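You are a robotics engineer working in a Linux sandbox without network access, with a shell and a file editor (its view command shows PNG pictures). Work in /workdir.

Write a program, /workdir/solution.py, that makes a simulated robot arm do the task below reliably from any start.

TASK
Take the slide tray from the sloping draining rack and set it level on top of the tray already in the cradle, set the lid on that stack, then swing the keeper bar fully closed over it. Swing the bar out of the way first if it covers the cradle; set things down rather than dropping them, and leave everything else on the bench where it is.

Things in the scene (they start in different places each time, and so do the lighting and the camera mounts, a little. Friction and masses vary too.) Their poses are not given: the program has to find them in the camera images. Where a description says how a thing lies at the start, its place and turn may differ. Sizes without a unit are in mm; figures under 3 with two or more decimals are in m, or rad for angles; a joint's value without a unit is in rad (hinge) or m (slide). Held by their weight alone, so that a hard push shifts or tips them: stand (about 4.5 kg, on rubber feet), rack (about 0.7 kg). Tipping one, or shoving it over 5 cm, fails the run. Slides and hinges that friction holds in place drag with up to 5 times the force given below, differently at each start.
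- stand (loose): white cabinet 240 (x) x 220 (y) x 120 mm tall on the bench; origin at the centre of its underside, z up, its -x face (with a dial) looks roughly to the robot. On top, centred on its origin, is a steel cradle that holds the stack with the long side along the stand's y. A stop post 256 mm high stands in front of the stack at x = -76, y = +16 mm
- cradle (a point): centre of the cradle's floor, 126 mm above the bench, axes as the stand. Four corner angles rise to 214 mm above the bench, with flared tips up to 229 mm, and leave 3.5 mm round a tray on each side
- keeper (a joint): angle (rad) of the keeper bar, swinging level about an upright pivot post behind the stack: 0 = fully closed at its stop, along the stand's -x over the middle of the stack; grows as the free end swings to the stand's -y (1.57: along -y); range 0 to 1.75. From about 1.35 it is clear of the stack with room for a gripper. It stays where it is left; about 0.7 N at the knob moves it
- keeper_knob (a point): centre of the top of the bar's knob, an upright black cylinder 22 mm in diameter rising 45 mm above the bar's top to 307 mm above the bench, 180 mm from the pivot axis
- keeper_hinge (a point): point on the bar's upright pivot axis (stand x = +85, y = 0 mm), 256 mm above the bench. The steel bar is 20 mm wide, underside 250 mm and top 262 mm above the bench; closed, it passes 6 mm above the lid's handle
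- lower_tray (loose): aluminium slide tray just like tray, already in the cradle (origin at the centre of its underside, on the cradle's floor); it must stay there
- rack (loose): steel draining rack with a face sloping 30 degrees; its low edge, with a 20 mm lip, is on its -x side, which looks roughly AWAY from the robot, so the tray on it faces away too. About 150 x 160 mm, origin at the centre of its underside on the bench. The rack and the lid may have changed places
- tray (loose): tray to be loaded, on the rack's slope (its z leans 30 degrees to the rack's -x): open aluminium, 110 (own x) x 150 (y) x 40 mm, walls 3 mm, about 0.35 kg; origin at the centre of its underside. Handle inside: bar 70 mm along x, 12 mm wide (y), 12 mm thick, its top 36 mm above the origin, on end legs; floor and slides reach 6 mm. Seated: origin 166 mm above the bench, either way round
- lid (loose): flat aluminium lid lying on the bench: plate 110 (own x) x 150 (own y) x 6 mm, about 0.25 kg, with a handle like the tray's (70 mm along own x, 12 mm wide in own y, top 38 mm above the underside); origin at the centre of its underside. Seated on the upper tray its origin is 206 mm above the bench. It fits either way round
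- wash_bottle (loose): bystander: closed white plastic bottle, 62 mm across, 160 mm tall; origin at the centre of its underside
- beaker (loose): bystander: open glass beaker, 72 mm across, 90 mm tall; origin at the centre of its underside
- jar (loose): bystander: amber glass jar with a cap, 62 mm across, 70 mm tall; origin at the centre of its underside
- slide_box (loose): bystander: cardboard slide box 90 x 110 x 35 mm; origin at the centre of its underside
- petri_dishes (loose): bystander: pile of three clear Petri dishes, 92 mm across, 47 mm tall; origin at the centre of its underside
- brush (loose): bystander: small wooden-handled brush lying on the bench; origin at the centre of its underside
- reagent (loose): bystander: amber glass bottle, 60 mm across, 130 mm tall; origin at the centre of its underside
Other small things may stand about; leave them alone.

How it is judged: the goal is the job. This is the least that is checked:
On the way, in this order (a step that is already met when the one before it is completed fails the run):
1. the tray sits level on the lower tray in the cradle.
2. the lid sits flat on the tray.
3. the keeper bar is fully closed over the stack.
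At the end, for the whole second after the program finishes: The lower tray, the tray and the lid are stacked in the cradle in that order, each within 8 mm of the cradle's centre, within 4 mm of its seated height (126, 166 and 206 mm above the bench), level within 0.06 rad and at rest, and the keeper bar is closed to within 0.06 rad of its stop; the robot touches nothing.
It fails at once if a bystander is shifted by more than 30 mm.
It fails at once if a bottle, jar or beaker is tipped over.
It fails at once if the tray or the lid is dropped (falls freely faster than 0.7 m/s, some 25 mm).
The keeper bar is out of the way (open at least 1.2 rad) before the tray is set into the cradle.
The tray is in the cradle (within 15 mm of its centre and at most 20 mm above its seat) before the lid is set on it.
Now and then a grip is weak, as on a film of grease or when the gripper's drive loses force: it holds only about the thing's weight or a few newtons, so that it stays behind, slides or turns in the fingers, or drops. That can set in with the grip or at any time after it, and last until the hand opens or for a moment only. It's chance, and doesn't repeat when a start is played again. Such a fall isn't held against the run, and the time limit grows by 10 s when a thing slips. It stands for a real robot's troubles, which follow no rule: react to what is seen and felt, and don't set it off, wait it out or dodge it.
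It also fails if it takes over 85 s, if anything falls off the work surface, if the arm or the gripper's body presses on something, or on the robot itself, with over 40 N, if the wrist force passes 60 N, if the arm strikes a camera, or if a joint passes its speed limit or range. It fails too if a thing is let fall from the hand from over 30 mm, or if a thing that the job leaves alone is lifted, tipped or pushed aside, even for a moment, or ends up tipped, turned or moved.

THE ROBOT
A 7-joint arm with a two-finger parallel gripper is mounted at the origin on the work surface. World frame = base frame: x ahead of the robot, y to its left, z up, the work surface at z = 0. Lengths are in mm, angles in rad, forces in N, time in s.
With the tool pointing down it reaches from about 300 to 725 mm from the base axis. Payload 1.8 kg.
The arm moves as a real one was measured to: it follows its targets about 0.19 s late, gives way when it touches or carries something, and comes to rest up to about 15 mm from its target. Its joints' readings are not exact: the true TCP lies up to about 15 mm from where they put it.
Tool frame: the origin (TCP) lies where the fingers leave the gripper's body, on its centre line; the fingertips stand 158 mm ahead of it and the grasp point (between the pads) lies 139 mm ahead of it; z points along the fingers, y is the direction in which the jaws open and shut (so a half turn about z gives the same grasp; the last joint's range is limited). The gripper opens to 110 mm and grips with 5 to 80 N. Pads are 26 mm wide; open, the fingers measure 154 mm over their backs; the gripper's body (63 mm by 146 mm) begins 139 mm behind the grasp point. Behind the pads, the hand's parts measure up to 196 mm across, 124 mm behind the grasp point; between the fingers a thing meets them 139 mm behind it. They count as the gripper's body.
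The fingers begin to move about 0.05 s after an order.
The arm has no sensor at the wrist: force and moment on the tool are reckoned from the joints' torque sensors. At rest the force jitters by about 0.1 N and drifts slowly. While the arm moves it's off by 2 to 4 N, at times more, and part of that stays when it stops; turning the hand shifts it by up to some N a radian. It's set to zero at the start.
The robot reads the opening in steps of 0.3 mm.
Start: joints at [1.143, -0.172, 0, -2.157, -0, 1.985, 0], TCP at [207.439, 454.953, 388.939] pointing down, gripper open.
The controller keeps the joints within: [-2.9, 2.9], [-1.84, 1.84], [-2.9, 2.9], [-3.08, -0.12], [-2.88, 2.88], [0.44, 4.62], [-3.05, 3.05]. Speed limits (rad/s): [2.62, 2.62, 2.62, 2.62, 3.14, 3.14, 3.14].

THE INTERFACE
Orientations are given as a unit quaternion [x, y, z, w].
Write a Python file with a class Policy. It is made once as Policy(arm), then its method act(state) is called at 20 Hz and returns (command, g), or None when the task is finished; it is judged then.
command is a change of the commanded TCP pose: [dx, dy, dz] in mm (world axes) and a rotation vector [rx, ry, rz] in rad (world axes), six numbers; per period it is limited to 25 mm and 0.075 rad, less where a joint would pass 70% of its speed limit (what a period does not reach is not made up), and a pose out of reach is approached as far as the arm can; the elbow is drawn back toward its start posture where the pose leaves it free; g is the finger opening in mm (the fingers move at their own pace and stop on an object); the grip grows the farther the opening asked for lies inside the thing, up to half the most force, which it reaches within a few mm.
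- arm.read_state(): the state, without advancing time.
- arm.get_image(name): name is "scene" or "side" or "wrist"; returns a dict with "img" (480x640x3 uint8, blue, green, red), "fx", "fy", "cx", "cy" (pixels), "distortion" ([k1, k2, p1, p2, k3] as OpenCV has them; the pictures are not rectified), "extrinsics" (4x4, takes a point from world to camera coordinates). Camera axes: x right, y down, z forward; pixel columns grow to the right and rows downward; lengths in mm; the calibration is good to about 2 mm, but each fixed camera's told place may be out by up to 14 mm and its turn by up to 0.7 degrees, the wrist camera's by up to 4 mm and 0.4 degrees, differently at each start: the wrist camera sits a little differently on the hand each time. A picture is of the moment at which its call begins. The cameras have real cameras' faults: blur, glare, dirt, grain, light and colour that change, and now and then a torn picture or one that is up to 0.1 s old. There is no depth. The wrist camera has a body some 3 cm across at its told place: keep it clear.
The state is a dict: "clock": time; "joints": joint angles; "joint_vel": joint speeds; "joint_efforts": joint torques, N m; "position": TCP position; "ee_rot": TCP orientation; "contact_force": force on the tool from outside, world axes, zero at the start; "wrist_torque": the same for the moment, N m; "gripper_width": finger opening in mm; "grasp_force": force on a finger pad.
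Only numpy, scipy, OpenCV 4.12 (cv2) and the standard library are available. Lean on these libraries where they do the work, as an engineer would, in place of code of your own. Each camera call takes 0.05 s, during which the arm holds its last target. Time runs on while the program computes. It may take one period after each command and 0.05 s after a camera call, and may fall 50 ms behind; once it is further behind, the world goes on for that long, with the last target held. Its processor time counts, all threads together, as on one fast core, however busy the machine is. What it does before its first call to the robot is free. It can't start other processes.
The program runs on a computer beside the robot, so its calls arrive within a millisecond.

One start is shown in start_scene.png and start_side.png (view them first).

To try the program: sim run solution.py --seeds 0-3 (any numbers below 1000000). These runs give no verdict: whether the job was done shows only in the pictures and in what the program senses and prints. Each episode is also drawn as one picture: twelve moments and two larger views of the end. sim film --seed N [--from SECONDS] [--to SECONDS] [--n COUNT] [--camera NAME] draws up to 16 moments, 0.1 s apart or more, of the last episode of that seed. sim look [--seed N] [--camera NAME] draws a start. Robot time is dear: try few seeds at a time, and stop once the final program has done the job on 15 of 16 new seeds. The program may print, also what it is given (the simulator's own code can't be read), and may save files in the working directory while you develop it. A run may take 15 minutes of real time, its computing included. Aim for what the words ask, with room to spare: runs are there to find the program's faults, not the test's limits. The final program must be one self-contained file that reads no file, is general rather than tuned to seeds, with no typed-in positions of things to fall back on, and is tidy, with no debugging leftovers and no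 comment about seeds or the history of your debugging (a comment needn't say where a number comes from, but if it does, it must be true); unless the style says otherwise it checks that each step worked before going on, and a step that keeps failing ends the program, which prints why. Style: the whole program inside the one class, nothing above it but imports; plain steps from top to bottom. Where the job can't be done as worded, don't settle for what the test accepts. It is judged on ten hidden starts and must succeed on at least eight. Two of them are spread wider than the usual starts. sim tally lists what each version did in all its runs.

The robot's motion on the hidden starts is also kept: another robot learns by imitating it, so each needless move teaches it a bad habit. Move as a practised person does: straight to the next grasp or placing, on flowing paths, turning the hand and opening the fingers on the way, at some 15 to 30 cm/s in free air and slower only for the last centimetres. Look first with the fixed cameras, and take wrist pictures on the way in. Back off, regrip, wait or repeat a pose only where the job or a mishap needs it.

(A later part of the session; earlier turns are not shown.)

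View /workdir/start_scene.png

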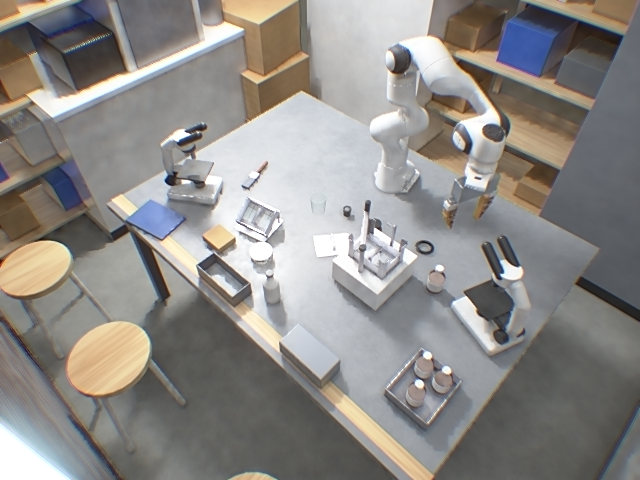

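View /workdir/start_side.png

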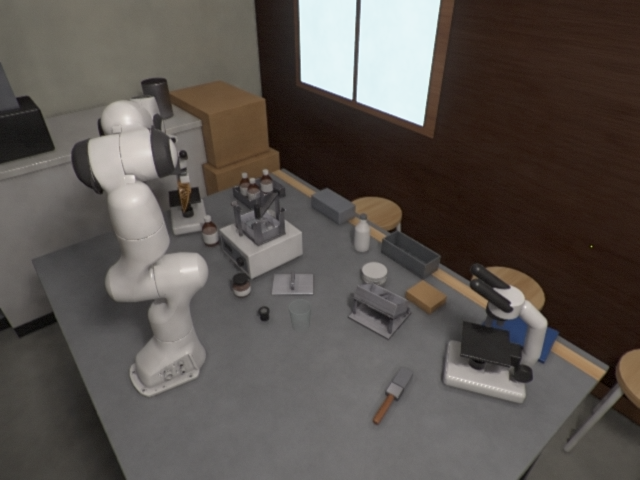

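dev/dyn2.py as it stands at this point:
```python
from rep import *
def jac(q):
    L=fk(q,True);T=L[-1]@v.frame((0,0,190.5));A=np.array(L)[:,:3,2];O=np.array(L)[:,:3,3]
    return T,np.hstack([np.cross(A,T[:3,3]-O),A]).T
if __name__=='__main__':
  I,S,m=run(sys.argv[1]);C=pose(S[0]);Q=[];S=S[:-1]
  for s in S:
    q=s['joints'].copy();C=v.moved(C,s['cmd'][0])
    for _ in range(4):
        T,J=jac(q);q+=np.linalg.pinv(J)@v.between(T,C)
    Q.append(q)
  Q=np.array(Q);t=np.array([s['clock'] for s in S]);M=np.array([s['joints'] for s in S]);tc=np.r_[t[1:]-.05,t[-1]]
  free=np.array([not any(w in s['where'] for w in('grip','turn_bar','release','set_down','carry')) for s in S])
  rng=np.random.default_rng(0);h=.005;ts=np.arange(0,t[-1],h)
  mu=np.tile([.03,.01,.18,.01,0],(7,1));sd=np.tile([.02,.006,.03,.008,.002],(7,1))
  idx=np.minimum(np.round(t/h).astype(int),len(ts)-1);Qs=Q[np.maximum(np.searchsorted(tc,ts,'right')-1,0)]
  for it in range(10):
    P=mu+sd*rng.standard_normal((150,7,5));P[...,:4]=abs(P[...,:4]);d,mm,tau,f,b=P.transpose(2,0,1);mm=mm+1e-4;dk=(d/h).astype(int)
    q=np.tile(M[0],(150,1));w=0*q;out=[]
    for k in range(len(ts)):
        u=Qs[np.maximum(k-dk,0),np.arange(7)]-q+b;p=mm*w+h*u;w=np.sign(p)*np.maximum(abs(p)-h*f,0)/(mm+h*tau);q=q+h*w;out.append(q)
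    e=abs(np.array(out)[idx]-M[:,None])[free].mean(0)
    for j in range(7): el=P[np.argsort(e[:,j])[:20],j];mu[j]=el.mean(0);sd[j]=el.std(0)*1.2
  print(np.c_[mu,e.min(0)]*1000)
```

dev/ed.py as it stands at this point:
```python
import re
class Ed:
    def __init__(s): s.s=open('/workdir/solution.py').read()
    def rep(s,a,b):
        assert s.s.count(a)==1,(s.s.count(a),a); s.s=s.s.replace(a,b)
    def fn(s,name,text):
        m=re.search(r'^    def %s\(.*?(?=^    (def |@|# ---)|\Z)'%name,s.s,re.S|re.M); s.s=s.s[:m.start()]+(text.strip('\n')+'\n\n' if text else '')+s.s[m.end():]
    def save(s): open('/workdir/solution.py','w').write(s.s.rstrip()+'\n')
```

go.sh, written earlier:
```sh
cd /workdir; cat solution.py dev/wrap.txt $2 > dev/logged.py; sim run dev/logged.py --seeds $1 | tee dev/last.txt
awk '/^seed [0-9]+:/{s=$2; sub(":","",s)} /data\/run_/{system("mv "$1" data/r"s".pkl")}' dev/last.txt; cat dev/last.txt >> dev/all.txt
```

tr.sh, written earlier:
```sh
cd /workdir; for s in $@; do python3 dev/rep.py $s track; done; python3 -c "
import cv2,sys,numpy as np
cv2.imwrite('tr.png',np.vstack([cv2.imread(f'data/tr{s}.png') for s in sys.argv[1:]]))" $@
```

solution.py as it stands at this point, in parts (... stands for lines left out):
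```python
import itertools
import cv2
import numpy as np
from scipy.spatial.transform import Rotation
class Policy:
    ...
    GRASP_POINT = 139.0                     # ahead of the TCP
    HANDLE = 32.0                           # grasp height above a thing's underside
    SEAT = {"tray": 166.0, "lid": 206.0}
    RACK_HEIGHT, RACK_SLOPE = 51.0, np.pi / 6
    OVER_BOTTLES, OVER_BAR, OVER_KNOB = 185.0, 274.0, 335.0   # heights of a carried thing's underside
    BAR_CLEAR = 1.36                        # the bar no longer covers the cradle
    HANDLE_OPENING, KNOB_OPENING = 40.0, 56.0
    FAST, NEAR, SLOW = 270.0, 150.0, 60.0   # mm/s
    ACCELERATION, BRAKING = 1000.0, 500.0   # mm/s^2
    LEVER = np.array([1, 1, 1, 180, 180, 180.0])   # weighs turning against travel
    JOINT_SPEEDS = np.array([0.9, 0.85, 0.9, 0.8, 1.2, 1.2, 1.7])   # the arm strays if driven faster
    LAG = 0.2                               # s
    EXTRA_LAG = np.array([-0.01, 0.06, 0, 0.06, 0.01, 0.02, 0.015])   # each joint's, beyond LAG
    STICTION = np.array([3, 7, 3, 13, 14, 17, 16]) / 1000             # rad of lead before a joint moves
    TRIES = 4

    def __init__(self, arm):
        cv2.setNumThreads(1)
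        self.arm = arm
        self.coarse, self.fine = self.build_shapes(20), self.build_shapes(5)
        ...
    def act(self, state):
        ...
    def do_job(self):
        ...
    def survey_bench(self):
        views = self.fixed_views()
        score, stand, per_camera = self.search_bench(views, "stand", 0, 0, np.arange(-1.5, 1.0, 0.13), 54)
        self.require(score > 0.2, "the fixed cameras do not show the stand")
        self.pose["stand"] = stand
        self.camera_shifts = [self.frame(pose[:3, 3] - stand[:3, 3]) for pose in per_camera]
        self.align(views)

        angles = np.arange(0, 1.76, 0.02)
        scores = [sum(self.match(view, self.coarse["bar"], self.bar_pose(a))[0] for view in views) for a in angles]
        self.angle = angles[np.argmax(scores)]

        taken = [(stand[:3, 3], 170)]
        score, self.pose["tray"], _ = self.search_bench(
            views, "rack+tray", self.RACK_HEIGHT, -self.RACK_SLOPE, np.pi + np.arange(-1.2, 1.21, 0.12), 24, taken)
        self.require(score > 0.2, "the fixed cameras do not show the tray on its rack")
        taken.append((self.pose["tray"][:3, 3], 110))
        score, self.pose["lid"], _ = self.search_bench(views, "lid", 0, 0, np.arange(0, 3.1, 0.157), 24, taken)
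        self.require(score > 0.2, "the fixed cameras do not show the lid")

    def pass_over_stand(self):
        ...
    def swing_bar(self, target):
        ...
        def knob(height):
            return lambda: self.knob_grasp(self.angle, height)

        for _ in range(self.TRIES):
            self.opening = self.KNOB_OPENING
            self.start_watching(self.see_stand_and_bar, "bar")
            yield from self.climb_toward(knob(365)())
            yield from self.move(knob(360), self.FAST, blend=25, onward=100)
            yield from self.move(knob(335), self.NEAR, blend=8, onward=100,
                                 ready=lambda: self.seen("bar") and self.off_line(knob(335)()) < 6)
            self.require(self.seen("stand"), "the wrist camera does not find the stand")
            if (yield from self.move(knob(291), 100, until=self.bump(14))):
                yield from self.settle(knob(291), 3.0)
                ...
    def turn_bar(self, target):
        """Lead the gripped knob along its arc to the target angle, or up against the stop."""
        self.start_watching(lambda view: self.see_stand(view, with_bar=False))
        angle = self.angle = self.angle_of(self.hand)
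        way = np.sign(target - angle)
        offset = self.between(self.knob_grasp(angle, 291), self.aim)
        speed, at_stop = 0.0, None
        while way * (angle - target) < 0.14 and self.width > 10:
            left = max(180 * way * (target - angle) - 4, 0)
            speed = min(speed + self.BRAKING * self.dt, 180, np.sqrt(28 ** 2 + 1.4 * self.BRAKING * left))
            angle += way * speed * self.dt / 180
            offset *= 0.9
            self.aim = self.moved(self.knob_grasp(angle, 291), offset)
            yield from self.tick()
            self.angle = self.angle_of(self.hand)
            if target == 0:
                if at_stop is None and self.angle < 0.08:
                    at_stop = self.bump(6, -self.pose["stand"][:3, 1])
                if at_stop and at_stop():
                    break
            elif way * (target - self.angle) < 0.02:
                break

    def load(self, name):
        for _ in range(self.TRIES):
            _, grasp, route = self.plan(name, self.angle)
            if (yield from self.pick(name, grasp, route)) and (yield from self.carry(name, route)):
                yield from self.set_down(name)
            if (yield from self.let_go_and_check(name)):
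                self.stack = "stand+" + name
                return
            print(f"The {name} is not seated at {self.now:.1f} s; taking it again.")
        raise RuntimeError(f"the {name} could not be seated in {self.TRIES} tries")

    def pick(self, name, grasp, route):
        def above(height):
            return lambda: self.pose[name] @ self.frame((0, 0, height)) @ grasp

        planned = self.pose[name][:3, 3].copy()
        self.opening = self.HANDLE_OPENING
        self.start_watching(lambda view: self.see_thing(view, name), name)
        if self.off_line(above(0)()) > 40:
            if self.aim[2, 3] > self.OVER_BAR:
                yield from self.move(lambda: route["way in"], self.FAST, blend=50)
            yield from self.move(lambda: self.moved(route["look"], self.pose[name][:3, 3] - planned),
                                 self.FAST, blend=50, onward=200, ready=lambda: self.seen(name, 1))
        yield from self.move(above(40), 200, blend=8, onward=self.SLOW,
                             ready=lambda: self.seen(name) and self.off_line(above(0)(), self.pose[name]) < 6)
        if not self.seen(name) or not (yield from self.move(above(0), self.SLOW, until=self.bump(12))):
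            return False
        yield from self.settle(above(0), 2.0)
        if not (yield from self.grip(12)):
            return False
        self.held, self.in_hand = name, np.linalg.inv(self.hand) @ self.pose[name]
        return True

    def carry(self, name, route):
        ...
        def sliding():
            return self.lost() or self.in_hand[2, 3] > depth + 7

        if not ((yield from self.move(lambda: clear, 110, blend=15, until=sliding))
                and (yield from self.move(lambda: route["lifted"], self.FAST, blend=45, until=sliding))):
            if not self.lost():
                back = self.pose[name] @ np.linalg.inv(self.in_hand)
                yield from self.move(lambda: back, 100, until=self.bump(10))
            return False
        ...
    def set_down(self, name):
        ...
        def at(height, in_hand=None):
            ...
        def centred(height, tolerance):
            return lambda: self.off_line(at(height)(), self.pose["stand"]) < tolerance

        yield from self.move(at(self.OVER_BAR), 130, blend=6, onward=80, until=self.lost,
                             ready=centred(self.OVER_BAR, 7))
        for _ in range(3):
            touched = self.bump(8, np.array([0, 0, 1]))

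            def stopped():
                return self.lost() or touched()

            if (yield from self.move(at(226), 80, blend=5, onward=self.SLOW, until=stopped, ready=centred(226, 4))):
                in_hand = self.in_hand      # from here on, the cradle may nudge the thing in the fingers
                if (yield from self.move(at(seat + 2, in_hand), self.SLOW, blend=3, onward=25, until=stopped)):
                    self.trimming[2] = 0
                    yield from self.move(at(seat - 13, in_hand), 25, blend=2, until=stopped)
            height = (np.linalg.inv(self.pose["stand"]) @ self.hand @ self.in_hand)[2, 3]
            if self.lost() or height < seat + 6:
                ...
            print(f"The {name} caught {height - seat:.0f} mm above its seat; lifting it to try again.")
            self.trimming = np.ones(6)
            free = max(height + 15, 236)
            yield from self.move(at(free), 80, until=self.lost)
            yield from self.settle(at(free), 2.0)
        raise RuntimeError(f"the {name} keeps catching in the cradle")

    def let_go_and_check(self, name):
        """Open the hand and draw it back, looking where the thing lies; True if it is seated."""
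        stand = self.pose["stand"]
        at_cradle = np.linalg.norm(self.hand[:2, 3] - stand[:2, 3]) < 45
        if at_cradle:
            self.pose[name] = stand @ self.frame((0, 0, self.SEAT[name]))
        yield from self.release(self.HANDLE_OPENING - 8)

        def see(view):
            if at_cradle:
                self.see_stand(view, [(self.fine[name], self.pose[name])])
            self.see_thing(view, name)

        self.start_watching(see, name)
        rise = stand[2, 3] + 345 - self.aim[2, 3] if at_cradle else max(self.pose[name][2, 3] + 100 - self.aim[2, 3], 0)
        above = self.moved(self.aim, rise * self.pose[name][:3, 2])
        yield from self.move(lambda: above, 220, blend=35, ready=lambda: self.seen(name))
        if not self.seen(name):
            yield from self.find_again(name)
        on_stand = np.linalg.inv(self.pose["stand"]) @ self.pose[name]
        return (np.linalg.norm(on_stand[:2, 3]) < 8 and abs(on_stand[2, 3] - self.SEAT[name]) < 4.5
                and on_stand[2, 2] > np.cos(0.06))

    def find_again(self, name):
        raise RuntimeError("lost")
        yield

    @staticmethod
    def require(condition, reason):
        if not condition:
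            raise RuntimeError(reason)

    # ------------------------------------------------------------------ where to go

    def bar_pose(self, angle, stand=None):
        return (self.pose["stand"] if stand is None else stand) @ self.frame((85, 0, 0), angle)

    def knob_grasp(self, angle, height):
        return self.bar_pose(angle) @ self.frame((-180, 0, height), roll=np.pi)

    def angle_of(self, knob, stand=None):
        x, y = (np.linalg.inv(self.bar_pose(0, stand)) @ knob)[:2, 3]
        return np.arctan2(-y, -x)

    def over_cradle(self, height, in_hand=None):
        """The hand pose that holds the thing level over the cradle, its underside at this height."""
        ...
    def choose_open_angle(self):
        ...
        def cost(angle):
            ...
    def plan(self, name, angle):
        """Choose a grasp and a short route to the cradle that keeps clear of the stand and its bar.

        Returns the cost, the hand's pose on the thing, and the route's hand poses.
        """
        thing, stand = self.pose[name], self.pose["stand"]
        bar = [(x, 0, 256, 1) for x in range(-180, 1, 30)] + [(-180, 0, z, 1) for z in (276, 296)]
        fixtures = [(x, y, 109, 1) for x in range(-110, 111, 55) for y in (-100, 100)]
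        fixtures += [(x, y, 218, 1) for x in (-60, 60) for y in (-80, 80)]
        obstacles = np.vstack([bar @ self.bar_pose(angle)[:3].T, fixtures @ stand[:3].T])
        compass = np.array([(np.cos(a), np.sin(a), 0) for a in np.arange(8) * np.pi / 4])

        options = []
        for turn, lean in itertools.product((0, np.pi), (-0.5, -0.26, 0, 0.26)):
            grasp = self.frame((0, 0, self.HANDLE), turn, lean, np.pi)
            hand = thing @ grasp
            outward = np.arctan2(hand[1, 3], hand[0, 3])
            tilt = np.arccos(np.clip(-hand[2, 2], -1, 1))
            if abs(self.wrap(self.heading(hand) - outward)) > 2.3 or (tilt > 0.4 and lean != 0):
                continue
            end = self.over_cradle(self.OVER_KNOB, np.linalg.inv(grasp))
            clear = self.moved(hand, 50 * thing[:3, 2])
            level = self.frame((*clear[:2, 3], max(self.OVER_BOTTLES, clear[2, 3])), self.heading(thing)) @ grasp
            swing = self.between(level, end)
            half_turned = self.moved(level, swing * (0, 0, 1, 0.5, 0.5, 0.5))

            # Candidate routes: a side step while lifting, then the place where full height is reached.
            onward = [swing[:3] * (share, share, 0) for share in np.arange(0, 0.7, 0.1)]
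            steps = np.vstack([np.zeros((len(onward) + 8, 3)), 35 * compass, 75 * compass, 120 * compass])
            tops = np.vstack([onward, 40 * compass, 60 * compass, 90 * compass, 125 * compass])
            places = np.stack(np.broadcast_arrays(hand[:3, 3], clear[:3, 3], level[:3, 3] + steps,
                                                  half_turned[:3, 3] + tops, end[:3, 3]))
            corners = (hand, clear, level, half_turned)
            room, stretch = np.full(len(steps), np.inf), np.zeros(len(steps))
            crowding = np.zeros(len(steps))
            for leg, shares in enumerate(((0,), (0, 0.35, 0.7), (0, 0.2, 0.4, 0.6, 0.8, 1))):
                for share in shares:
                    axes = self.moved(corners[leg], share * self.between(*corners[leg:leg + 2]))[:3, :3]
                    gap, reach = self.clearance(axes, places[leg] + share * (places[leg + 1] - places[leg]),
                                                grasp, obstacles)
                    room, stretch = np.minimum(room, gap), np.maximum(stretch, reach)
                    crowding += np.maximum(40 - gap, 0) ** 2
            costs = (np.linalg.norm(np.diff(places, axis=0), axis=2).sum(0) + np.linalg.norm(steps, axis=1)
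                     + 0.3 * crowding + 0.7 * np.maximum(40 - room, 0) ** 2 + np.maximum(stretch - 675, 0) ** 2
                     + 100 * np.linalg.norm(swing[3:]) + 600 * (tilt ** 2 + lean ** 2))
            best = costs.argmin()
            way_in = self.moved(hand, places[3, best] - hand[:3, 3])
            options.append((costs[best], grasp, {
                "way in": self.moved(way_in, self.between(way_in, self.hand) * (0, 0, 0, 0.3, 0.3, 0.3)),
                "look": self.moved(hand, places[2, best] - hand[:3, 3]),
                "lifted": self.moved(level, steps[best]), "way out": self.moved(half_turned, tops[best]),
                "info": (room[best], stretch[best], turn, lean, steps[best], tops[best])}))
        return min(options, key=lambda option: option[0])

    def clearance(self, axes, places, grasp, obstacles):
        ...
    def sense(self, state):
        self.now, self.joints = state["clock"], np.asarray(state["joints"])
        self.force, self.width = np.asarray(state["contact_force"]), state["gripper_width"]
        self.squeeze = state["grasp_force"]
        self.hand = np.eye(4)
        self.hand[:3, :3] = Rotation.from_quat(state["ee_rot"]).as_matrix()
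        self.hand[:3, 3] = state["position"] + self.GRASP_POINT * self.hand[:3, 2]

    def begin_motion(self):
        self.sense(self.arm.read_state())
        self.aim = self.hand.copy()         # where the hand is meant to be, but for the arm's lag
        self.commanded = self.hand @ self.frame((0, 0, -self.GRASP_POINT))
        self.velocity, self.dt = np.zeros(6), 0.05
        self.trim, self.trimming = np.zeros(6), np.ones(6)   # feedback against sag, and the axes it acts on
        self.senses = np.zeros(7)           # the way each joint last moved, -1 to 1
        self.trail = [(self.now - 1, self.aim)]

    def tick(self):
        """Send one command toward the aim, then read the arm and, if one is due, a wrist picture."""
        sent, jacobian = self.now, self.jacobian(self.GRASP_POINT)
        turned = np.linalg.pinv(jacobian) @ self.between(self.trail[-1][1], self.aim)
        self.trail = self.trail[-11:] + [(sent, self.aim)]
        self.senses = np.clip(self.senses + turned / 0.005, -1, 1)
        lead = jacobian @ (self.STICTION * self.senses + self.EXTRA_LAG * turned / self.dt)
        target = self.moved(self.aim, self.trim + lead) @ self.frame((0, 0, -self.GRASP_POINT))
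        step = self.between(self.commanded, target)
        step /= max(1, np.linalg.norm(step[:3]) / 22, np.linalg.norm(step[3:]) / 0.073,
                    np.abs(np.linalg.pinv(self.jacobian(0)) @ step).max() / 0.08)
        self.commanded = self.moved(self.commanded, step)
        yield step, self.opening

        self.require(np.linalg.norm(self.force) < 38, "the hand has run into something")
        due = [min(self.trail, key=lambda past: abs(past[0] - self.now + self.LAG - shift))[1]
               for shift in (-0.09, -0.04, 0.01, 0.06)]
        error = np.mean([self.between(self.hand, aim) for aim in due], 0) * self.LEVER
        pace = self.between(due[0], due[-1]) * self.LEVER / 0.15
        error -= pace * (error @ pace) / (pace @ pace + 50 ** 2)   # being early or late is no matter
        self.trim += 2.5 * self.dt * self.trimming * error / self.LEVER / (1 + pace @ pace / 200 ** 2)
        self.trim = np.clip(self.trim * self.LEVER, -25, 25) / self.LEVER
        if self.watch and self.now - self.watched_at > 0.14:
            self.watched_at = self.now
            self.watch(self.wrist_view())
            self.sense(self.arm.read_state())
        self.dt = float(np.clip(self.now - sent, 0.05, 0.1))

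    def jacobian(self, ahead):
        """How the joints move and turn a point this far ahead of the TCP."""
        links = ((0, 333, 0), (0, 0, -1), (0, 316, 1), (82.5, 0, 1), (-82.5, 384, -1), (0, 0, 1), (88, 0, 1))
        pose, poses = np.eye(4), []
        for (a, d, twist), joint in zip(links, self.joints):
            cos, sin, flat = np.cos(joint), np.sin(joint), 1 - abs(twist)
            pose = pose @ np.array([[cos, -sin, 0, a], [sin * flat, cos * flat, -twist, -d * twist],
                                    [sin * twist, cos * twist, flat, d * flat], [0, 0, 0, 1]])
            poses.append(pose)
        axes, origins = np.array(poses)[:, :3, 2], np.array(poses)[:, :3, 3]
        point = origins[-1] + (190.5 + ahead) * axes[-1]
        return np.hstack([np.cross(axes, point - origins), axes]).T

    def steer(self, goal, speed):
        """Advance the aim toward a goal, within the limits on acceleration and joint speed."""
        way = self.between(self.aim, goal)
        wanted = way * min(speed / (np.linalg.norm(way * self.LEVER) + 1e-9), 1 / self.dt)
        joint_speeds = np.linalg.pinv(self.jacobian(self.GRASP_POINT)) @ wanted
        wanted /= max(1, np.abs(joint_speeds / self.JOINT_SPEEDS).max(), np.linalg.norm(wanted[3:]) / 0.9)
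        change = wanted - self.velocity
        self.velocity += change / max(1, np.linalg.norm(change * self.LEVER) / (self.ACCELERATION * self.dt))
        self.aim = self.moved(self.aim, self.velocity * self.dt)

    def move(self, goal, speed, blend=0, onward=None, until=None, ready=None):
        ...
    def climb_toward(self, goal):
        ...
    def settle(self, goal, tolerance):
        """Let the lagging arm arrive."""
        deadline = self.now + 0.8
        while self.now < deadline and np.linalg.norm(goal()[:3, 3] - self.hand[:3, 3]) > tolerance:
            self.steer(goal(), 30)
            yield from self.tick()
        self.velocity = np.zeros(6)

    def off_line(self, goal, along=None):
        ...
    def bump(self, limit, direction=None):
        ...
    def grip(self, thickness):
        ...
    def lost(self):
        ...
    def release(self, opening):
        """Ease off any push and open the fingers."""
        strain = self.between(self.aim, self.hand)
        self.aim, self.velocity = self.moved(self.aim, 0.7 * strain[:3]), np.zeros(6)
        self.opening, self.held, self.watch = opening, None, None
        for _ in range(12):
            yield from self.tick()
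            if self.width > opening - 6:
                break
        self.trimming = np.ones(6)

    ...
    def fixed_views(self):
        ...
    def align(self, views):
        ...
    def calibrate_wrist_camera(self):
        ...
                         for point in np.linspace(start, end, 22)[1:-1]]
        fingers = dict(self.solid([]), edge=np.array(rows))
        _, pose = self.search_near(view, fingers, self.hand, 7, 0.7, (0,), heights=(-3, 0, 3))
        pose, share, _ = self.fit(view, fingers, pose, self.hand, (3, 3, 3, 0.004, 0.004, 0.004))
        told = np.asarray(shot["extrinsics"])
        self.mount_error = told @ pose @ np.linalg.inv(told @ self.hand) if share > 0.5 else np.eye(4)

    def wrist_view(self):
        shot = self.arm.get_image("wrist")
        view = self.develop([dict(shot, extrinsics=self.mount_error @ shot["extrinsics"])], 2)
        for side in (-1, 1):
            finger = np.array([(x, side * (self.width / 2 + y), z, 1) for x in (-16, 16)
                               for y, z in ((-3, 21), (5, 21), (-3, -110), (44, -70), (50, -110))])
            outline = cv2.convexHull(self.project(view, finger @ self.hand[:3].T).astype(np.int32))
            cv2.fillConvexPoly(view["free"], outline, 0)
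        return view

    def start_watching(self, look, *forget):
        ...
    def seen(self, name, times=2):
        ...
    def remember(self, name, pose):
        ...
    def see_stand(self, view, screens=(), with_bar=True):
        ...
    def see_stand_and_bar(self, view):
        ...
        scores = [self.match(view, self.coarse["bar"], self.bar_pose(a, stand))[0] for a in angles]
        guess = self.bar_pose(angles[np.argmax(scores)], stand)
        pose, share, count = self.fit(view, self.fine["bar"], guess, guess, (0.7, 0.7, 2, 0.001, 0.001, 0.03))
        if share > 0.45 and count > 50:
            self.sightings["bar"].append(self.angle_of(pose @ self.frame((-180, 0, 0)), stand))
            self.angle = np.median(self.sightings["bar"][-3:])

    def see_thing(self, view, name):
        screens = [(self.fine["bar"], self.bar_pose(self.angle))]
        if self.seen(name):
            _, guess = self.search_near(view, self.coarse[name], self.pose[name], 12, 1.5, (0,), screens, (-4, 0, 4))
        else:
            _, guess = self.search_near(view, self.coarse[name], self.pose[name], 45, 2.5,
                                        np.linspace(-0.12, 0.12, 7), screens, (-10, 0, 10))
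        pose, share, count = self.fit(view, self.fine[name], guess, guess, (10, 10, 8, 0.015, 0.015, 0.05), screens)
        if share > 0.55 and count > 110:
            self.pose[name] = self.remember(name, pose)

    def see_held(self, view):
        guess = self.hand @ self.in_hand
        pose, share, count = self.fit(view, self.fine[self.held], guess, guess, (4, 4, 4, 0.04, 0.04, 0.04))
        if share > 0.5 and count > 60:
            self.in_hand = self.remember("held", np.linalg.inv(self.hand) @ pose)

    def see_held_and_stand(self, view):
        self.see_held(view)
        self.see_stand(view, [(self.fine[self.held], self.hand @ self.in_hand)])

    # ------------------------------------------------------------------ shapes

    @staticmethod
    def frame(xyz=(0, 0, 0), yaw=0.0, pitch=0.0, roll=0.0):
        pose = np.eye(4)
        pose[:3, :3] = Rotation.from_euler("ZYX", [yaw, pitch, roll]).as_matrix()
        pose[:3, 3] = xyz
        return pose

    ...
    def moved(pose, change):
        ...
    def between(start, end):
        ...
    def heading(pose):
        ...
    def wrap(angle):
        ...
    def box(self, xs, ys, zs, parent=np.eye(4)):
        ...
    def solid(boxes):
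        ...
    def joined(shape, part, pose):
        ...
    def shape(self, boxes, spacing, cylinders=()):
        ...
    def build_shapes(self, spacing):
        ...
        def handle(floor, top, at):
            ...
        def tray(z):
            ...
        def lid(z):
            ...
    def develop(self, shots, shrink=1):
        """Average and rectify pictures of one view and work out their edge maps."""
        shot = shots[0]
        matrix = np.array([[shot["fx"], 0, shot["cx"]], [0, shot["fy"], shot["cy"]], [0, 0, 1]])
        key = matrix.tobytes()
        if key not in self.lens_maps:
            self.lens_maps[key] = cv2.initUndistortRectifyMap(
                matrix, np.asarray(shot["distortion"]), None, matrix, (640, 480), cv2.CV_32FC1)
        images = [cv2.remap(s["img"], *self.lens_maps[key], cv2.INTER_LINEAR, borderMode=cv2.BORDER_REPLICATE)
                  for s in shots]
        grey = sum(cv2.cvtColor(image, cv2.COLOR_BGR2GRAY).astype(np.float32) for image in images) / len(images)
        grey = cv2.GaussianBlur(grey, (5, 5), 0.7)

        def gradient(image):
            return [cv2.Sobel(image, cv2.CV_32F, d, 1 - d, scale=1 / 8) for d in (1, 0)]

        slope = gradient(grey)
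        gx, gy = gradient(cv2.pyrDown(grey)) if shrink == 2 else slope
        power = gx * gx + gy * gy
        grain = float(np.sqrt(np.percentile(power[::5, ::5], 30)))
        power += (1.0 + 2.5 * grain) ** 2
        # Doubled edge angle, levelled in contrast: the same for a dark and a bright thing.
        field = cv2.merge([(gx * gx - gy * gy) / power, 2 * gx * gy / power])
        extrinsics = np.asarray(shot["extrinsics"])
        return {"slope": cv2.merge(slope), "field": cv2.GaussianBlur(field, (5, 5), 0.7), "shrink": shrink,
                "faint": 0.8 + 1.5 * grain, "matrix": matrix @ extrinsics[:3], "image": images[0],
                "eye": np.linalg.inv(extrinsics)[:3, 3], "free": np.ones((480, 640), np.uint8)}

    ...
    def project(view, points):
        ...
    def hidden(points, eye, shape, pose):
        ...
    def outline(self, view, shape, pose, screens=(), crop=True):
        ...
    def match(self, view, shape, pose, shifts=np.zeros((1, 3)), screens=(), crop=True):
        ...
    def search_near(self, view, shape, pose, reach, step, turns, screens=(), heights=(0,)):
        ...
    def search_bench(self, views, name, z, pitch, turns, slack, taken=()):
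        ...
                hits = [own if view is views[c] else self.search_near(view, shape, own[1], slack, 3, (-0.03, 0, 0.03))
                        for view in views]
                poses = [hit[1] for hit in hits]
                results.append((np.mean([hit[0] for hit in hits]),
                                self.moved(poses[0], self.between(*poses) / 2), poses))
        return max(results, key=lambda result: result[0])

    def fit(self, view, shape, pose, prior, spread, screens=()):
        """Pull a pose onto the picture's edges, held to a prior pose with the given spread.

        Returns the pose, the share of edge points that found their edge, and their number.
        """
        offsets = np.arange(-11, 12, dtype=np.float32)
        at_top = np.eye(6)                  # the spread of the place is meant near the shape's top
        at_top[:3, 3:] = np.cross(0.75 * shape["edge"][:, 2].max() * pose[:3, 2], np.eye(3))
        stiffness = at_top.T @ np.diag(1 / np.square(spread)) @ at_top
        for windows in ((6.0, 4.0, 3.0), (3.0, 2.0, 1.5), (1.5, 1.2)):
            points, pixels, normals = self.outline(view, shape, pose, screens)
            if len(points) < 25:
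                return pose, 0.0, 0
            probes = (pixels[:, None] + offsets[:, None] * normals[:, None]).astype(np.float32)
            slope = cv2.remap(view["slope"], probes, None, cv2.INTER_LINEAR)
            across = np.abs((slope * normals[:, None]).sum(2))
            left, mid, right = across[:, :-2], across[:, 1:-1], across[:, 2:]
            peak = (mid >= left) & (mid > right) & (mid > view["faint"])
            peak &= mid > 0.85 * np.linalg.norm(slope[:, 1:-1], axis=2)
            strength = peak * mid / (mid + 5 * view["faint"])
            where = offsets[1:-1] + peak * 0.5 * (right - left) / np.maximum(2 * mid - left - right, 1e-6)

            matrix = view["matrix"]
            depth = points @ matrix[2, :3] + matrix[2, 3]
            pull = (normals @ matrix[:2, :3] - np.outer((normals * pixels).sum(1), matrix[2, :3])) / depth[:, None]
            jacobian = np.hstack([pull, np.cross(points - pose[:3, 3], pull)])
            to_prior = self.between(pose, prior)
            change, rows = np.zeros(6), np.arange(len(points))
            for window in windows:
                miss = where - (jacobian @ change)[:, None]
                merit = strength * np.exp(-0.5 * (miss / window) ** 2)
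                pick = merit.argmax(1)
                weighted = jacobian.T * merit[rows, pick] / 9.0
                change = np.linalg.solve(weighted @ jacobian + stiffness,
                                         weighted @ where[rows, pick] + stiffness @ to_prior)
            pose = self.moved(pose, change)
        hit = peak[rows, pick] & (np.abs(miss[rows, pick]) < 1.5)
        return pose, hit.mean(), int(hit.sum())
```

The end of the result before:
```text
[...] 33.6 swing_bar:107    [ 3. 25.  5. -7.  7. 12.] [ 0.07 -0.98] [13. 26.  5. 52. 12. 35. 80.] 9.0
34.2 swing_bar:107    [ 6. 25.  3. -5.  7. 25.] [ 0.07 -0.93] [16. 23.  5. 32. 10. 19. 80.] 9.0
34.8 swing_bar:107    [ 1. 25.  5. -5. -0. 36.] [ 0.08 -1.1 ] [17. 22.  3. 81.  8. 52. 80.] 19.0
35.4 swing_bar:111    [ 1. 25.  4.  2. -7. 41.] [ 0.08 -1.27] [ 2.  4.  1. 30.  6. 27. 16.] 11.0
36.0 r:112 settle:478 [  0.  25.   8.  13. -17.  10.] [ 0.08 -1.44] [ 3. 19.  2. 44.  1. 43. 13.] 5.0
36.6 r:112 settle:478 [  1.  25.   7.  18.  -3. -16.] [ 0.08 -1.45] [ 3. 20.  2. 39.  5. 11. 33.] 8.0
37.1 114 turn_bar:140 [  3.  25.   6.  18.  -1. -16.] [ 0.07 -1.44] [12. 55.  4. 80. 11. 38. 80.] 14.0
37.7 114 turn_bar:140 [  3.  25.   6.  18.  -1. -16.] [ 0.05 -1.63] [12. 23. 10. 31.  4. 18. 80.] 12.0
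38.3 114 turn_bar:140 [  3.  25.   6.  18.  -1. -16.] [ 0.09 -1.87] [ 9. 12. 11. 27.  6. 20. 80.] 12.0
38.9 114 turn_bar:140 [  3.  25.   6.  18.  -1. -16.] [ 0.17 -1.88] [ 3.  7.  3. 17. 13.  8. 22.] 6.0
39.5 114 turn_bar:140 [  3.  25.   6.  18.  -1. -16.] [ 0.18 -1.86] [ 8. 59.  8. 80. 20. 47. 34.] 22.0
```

```bash
cd /workdir; cat > dev/sur.py <<'E'
from dyn2 import *
from multiprocessing import Pool
import itertools
G=v.frame((0,0,139));L=v.LEVER
def jg(q):
    Ls=fk(q,True);T=Ls[-1].copy();T[:3,3]+=329.5*T[:3,2];A=np.array(Ls)[:,:3,2];O=np.array(Ls)[:,:3,3]
    return T,np.hstack([np.cross(A,T[:3,3]-O),A]).T
logs=[[s for s in run(k)[1][1:-1] if s['clock']<T] for k,T in((13,29),(14,24))]
def simu(S,fs,fr,w,pred,ki,kr,xl,kp):
    d=np.array([35,70,40,60,50,58,45])/1e3;mm=np.array([12,18,7,11,6,9,9])/1e3;tau=np.array([.15,.2,.155,.2,.165,.16,.17]);f0=np.array([6,11,6,20,19,22,20])/1e3;f=f0*fs
    h=.01;q=S[0]['joints'].copy();q0=q.copy();qc=q.copy();wv=0*q;hist=[qc.copy()]*20;dk=np.round(d/h).astype(int);trim=np.zeros(6);trail=[(0,S[0]['aim'])];out=[]
    sag=np.array([0,.004,0,-.006,0,0,0]);XL=np.array([-0.01, 0.06, 0, 0.06, 0.01, 0.02, 0.015])*xl
    ts=np.array([s['clock'] for s in S[1:]])-.05;A=np.array([s['aim'][:3,3] for s in S[:-1]])
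    for i in range(1,len(ts)-1):
        now=ts[i];dt=now-ts[i-1];aim=S[i]['aim'];H,J=jg(q);Ji=np.linalg.pinv(J)
        due=[min(trail,key=lambda p:abs(p[0]-now+.2-s))[1] for s in(-.09,-.04,.01,.06)]
        e=np.mean([v.between(H,a) for a in due],0)*L;pace=v.between(due[0],due[-1])*L/.15
        e-=pace*(e@pace)/(pace@pace+2500);trim+=np.r_[[ki]*3,[kr]*3]*dt*e/L/(1+pace@pace/120**2)
        turned=Ji@v.between(trail[-1][1],aim);trail=trail[-11:]+[(now,aim)]
        gap=Ji@v.between(H,aim)-pred*wv
        lead=J@(fr*f0*np.clip(gap/(w*f0),-1,1)+XL*turned/dt)+kp*e/L
        T=v.moved(aim,trim+lead)
        qc=qc+(np.eye(7)-Ji@J)@(q0-qc)*.02
        for _ in range(2): C,Jc=jg(qc);qc=qc+np.linalg.pinv(Jc)@v.between(C,T)
        tt=np.linspace(now-.4,now-.05,40);P=np.stack([np.interp(tt,ts,A[:,k]) for k in range(3)],1)
        out.append((np.linalg.norm(P-H[:3,3],axis=1).min(),np.linalg.norm(pace),np.linalg.norm(e[3:])/180))
        for _ in range(int(round((ts[i+1]-now)/h))):
            hist=hist[-19:]+[qc];u=np.array(hist)[-1-dk,np.arange(7)]-q+sag;p=mm*wv+h*u;wv=np.sign(p)*np.maximum(abs(p)-h*f,0)/(mm+h*tau);q=q+h*wv
    return np.array(out)
def ev(p):
    r=[]
    for fs in(.7,1.15):
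        o=np.vstack([simu(S,fs,*p) for S in logs]);k=o[:,1]<100
        r+=[o[k,0].mean(),np.percentile(o[k,0],95),o[k,2].mean()*1e3,np.percentile(o[~k,0],95)]
    return p,np.round(r,1)
C=[(0,1,0,3,3,0,0),(0,1,0,2,0,1,0),(.8,.3,.08,1.5,.5,1,0),(.8,.3,.12,1.5,.5,1,0),(.8,.5,.12,1.5,.5,1,0),(.8,.3,.12,.7,.3,1,0),(.8,.3,.12,1.5,.5,0,0),(1,.5,.12,1.5,.5,1,0),(.8,.3,.12,1.5,.5,1,.5),(.8,.3,.12,1.5,.5,1,1),(.6,.3,.12,1.5,.5,1,.7),(.8,.3,.16,1.5,.5,1,.5)]
for r in Pool(4).map(ev,C): print(*r)
E
time OMP_NUM_THREADS=1 python3 dev/sur.py
```

```text
(0, 1, 0, 3, 3, 0, 0) [ 4.   9.   9.5 16.2  5.4 11.7 13.  22.2]
(0, 1, 0, 2, 0, 1, 0) [ 2.9  8.6 16.2 12.1  4.6 12.2 21.  17.6]
(0.8, 0.3, 0.08, 1.5, 0.5, 1, 0) [2.  4.  6.1 6.9 2.4 7.4 8.3 8.9]
(0.8, 0.3, 0.12, 1.5, 0.5, 1, 0) [1.9 4.5 6.  7.  2.6 7.5 8.2 9.4]
(0.8, 0.5, 0.12, 1.5, 0.5, 1, 0) [2.  5.2 6.6 7.  2.8 8.1 9.1 9.5]
(0.8, 0.3, 0.12, 0.7, 0.3, 1, 0) [1.9 4.5 5.9 7.  2.7 7.6 8.5 9.3]
(0.8, 0.3, 0.12, 1.5, 0.5, 0, 0) [ 2.5  5.5  6.3 12.9  3.   8.8  8.7 14.9]
(1, 0.5, 0.12, 1.5, 0.5, 1, 0) [2.  4.7 6.  7.6 2.5 6.4 8.2 8.5]
(0.8, 0.3, 0.12, 1.5, 0.5, 1, 0.5) [1.6 4.  5.2 6.  2.1 6.4 6.9 8.7]
(0.8, 0.3, 0.12, 1.5, 0.5, 1, 1) [1.6 4.1 4.7 5.8 1.9 5.1 6.1 8.1]
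(0.6, 0.3, 0.12, 1.5, 0.5, 1, 0.7) [1.6 4.4 5.4 6.2 2.1 6.5 7.3 8.9]
(0.8, 0.3, 0.16, 1.5, 0.5, 1, 0.5) [1.9 6.2 5.5 7.2 2.3 5.6 7.4 8.3]

real	0m4.058s
user	0m13.396s
sys	0m0.163s
```

```bash
cd /workdir; python3 - <<'E'
import sys;sys.path.insert(0,'dev')
from ed import *
e=Ed()
e.rep('np.array([3, 7, 3, 13, 14, 17, 16]) / 1000','np.array([5, 9, 5, 16, 16, 19, 17]) / 1000')
e.rep('''        self.senses = np.zeros(7)           # the way each joint last moved, -1 to 1
''','')
e.rep('''        self.squeeze = state["grasp_force"]
''','''        self.joint_speeds = np.asarray(state["joint_vel"])
''')
e.fn('tick','''
    def tick(self):
        """Send one command toward the aim, then read the arm and, if one is due, a wrist picture."""
        sent = self.now
        due = [min(self.trail, key=lambda past: abs(past[0] - sent + self.LAG - shift))[1]
               for shift in (-0.09, -0.04, 0.01, 0.06)]
        error = np.mean([self.between(self.hand, aim) for aim in due], 0) * self.LEVER
        pace = self.between(due[0], due[-1]) * self.LEVER / 0.15
        error -= pace * (error @ pace) / (pace @ pace + 50 ** 2)   # being early or late is no matter
        error *= self.trimming / self.LEVER
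        self.trim += np.repeat((1.5, 0.5), 3) * self.dt * error / (1 + pace @ pace / 140 ** 2)
        self.trim = np.clip(self.trim * self.LEVER, -35, 35) / self.LEVER

        # Lead each joint by its stiction, toward the aim, and by its own lag.
        jacobian = self.jacobian(self.joints, self.GRASP_POINT)
        gap = np.linalg.pinv(jacobian) @ self.between(self.hand, self.aim)
        self.aim_joints = self.joints + gap
        jacobian = self.jacobian(self.aim_joints, self.GRASP_POINT)
        lead = (self.STICTION * np.clip((gap - 0.1 * self.joint_speeds) / (0.3 * self.STICTION), -1, 1)
                + self.EXTRA_LAG * (np.linalg.pinv(jacobian) @ self.between(self.trail[-1][1], self.aim)) / self.dt)
        target = self.moved(self.aim, self.trim + 0.6 * error + jacobian @ lead)
        step = self.between(self.commanded, target @ self.frame((0, 0, -self.GRASP_POINT)))
        step /= max(1, np.linalg.norm(step[:3]) / 23, np.linalg.norm(step[3:]) / 0.073,
                    np.abs(np.linalg.pinv(self.jacobian(self.aim_joints, 0)) @ step).max() / 0.078)
        self.commanded = self.moved(self.commanded, step)
        self.trail = self.trail[-11:] + [(sent, self.aim)]
        yield step, self.opening

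        self.require(np.linalg.norm(self.force) < 38, "the hand has run into something")
        if self.watch and self.now - self.watched_at > 0.14:
            self.watched_at = self.now
            self.watch(self.wrist_view())
            self.sense(self.arm.read_state())
        self.dt = float(np.clip(self.now - sent, 0.05, 0.1))
''')
e.rep('    def jacobian(self, ahead):','    @staticmethod\n    def jacobian(joints, ahead):');e.rep('zip(links, self.joints)','zip(links, joints)')
e.rep('np.linalg.pinv(self.jacobian(self.GRASP_POINT)) @ wanted','np.linalg.pinv(self.jacobian(self.aim_joints, self.GRASP_POINT)) @ wanted')
e.rep('1.2, 1.2, 1.7])','1.0, 1.0, 1.0])')
e.rep('''        self.velocity, self.dt = np.zeros(6), 0.05
''','''        self.aim_joints, self.velocity, self.dt = self.joints, np.zeros(6), 0.05
''')
e.rep('speed + self.BRAKING * self.dt, 180,','speed + self.BRAKING * self.dt, 155,')
e.rep('''            corners = (hand, clear, level, half_turned)
            room, stretch = np.full(len(steps), np.inf), np.zeros(len(steps))
            crowding = np.zeros(len(steps))
''','''            corners = (hand, clear, level, half_turned)
            room, crowding = np.full(len(steps), np.inf), np.zeros(len(steps))
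            _, stretch = self.clearance(end[:3, :3], places[-1], grasp, obstacles)
''')
e.rep('''        while self.now < deadline and np.linalg.norm(goal()[:3, 3] - self.hand[:3, 3]) > tolerance:
''','''        while self.now < deadline:
            offset = (np.linalg.inv(goal()) @ self.hand)[:3, 3]
            if (np.abs(offset) < tolerance).all():
                break
''')
e.rep('"""Let the lagging arm arrive."""','"""Let the lagging arm arrive, within a tolerance along each of the hand\'s axes."""')
e.rep('self.settle(above(0), 2.0)','self.settle(above(0), (5, 2, 2.5))');e.rep('self.settle(knob(291), 3.0)','self.settle(knob(291), (4, 4, 6))')
e.rep('self.off_line(above(0)(), self.pose[name]) < 6','self.off_line(above(0)(), self.pose[name]) < 12')
e.rep('self.off_line(knob(335)()) < 6','self.off_line(knob(335)()) < 12')
e.rep('''        strain = self.between(self.aim, self.hand)
        self.aim, self.velocity = self.moved(self.aim, 0.7 * strain[:3]), np.zeros(6)
''','''        self.aim, self.velocity = self.hand, np.zeros(6)
        self.trail = [(self.now - 1, self.aim)]
''')
e.rep('height < seat + 6','height < seat + 7');e.rep('ready=centred(226, 4)','ready=centred(226, 3)')
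e.fn('see_thing','''
    def see_thing(self, view, name):
        screens = [(self.fine["bar"], self.bar_pose(self.angle))]

        def fitted(guess):
            return self.fit(view, self.fine[name], guess, guess, (10, 10, 8, 0.015, 0.015, 0.05), screens)

        fits = [fitted(self.pose[name])]
        if fits[0][1] < 0.8:
            reach, turns = (15, (0,)) if self.seen(name) else (45, np.linspace(-0.12, 0.12, 7))
            _, guess = self.search_near(view, self.coarse[name], self.pose[name], reach, 2.5, turns, screens, (-8, 0, 8))
            fits.append(fitted(guess))
        pose, share, count = max(fits, key=lambda fit: fit[1])
        if share > 0.55 and count > 110:
            self.pose[name] = self.remember(name, pose)
''')
e.fn('let_go_and_check','''
    def let_go_and_check(self, name):
        """Open the hand and draw it back, looking where the thing lies; True if it is seated."""
        stand = self.pose["stand"]
        at_cradle = np.linalg.norm(self.hand[:2, 3] - stand[:2, 3]) < 45
        dropped = self.held and self.lost()
        if self.held and not dropped:
            self.pose[name] = self.hand @ self.in_hand

        def see(view):
            if at_cradle:
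                self.see_stand(view, [(self.fine[name], self.pose[name])])
            self.see_thing(view, name)

        if not dropped:
            yield from self.release(self.HANDLE_OPENING - 6)
            self.start_watching(see, name)
            top = stand[2, 3] + 355 if at_cradle else self.pose[name][2, 3] + 100
            above = self.moved(self.aim, max(top - self.aim[2, 3], 0) * self.pose[name][:3, 2])
            yield from self.move(lambda: above, 200, blend=35 if at_cradle else 0, ready=lambda: self.seen(name))
        if dropped or not self.seen(name):
            print(f"The {name} " + ("slipped out of the fingers." if dropped else "is not where it was expected."))
            yield from self.find_again(name)
        on_stand = np.linalg.inv(self.pose["stand"]) @ self.pose[name]
        return (np.abs(on_stand[:2, 3]).max() < 6 and abs(on_stand[2, 3] - self.SEAT[name]) < 6
                and on_stand[2, 2] > np.cos(0.05))
''')
e.fn('find_again','''
    def find_again(self, name):
        """Stop and look for a lost thing: below the hand at any height and tilt, then all over the bench."""
        self.held, self.watch, self.opening = None, None, 70.0
        rest = self.moved(self.aim, 0.12 * self.velocity)
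        yield from self.move(lambda: rest, self.FAST)
        for _ in range(8):
            yield from self.tick()
        pose = self.search_below(name)
        if pose is None:
            views, taken = self.align(self.fixed_views()), [(self.pose["stand"][:3, 3], 150)]
            found = [self.search_bench(views, name, 0, 0, np.arange(0, 3.1, 0.157), 24, taken)]
            if name == "tray":
                found.append(self.search_rack(views, taken))
            score, pose, _ = max(found, key=lambda result: result[0])
            self.require(score > 0.3, f"the {name} is nowhere to be seen lying handle up")
        self.pose[name] = pose
''')
e.rep('''self.search_bench(
            views, "rack+tray", self.RACK_HEIGHT, -self.RACK_SLOPE, np.pi + np.arange(-1.2, 1.21, 0.12), 24, taken)''','self.search_rack(views, taken)')
e.rep('''    def fit(self''','''    def search_rack(self, views, taken):
        turns = np.pi + np.arange(-1.2, 1.21, 0.12)
        return self.search_bench(views, "rack+tray", self.RACK_HEIGHT, -self.RACK_SLOPE, turns, 24, taken)

    def search_below(self, name):
        """The pose of a thing lying anyhow, handle up, in view of the wrist camera; None if there is none."""
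        rough, view = self.wrist_view(4), self.wrist_view()
        screens = [(self.fine["bar"], self.bar_pose(self.angle))]
        line = np.arange(-156, 157, 6)
        heights = np.arange(0, min(self.hand[2, 3], 290), 40)
        shifts = np.stack(np.meshgrid(line, line, heights), -1).reshape(-1, 3)
        tilts = [(p, r) for p, r in itertools.product(np.arange(-2, 3) * 0.26, repeat=2) if abs(p) + abs(r) < 0.6]
        guesses = []
        for yaw, tilt in itertools.product(np.arange(0, 3.1, 0.157), tilts):
            pose = self.frame((*self.hand[:2, 3], 0), yaw, *tilt)
            scores = self.match(rough, self.coarse[name], pose, shifts, crop=False)
            guesses.append((scores.max(), self.moved(pose, shifts[scores.argmax()])))

        # The top of the stack and the waiting lid look much like the lost thing.
        others = [("tray", self.pose["stand"] @ self.frame((0, 0, self.SEAT[name] - 40)))]
        others += [("lid", self.pose["lid"])] * (name == "tray")

        def refined(kind, pose, reach):
            _, pose = self.search_near(view, self.coarse[kind], pose, reach, 2, np.linspace(-0.09, 0.09, 7),
                                       screens, np.linspace(-20, 20, 5))
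            for _ in range(3):
                pose, share, count = self.fit(view, self.fine[kind], pose, pose, (10, 10, 15, 0.1, 0.1, 0.1), screens)
            return share * min(count / 130, 1), pose

        others = [refined(kind, pose, 30) for kind, pose in others]
        guesses.sort(key=lambda guess: -guess[0])
        found = [(share, pose) for share, pose in (refined(name, pose, 12) for _, pose in guesses[:30])
                 if not any(rival > share - 0.1 and np.linalg.norm(pose[:2, 3] - other[:2, 3]) < 20
                            for rival, other in others)]
        share, pose = max(found, key=lambda result: result[0], default=(0, None))
        return pose if share > 0.62 else None

    def fit(self''')
e.rep('''    def wrist_view(self):''','''    def wrist_view(self, shrink=2):''');e.rep('shot["extrinsics"])], 2)','shot["extrinsics"])], shrink)')
e.rep('''            cv2.fillConvexPoly(view["free"], outline, 0)
''','''            cv2.fillConvexPoly(view["free"], outline, 0)
            cv2.fillConvexPoly(view["field"], outline // shrink, (0, 0))
''')
e.rep('''        gx, gy = gradient(cv2.pyrDown(grey)) if shrink == 2 else slope
''','''        for _ in range(shrink // 2):
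            grey = cv2.pyrDown(grey)
        gx, gy = gradient(grey)
''')
e.rep('''            if not self.lost():
                back = self.pose[name] @ np.linalg.inv(self.in_hand)
                yield from self.move(lambda: back, 100, until=self.bump(10))
''','''            back, touched = self.pose[name] @ np.linalg.inv(self.in_hand), self.bump(10)
            if (yield from self.move(lambda: back, 100, until=lambda: self.lost() or touched())):
                yield from self.settle(lambda: back, 3.0)
            if self.lost():
                yield from self.move(lambda: clear, self.NEAR, blend=30)
                yield from self.move(lambda: route["look"], self.FAST)
''')
e.save()
E
sed -i "s/,'fingers'),\*r))/,s.stack if len(shape['half']) else 'fingers'),*r))/" dev/wrap.txt
bash dev/go.sh 13-15; bash dev/tr.sh 13 14 15
```

View /workdir/tr.png

```text
seed 13: ran (36.85 s, 1.65 s of it while the program computed)
  peaks (forces smoothed over 0.04 s; joint_speed as a share of its limit): {'wrist_N': 7.77, 'joint_speed': 0.39}
  printed:
    data/run_1799218618922384476.pkl
    Done at 35.5 s: tray and lid seated, bar at -0.001 rad.
seed 14: ran (36.33 s, 1.68 s of it while the program computed)
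  peaks (forces smoothed over 0.04 s; joint_speed as a share of its limit): {'wrist_N': 9.28, 'joint_speed': 0.39}
  printed:
    data/run_1799218618859473141.pkl
    Done at 35.0 s: tray and lid seated, bar at 0.002 rad.
seed 15: ran (35.23 s, 1.72 s of it while the program computed)
  peaks (forces smoothed over 0.04 s; joint_speed as a share of its limit): {'wrist_N': 10.41, 'joint_speed': 0.38}
  printed:
    data/run_1799218619928659486.pkl
    Done at 33.9 s: tray and lid seated, bar at 0.005 rad.
seed 13 drawn, picture: /workdir/pics/film_31_13.png
seed 14 drawn, picture: /workdir/pics/film_31_14.png
seed 15 drawn, picture: /workdir/pics/film_31_15.png
3 run
```

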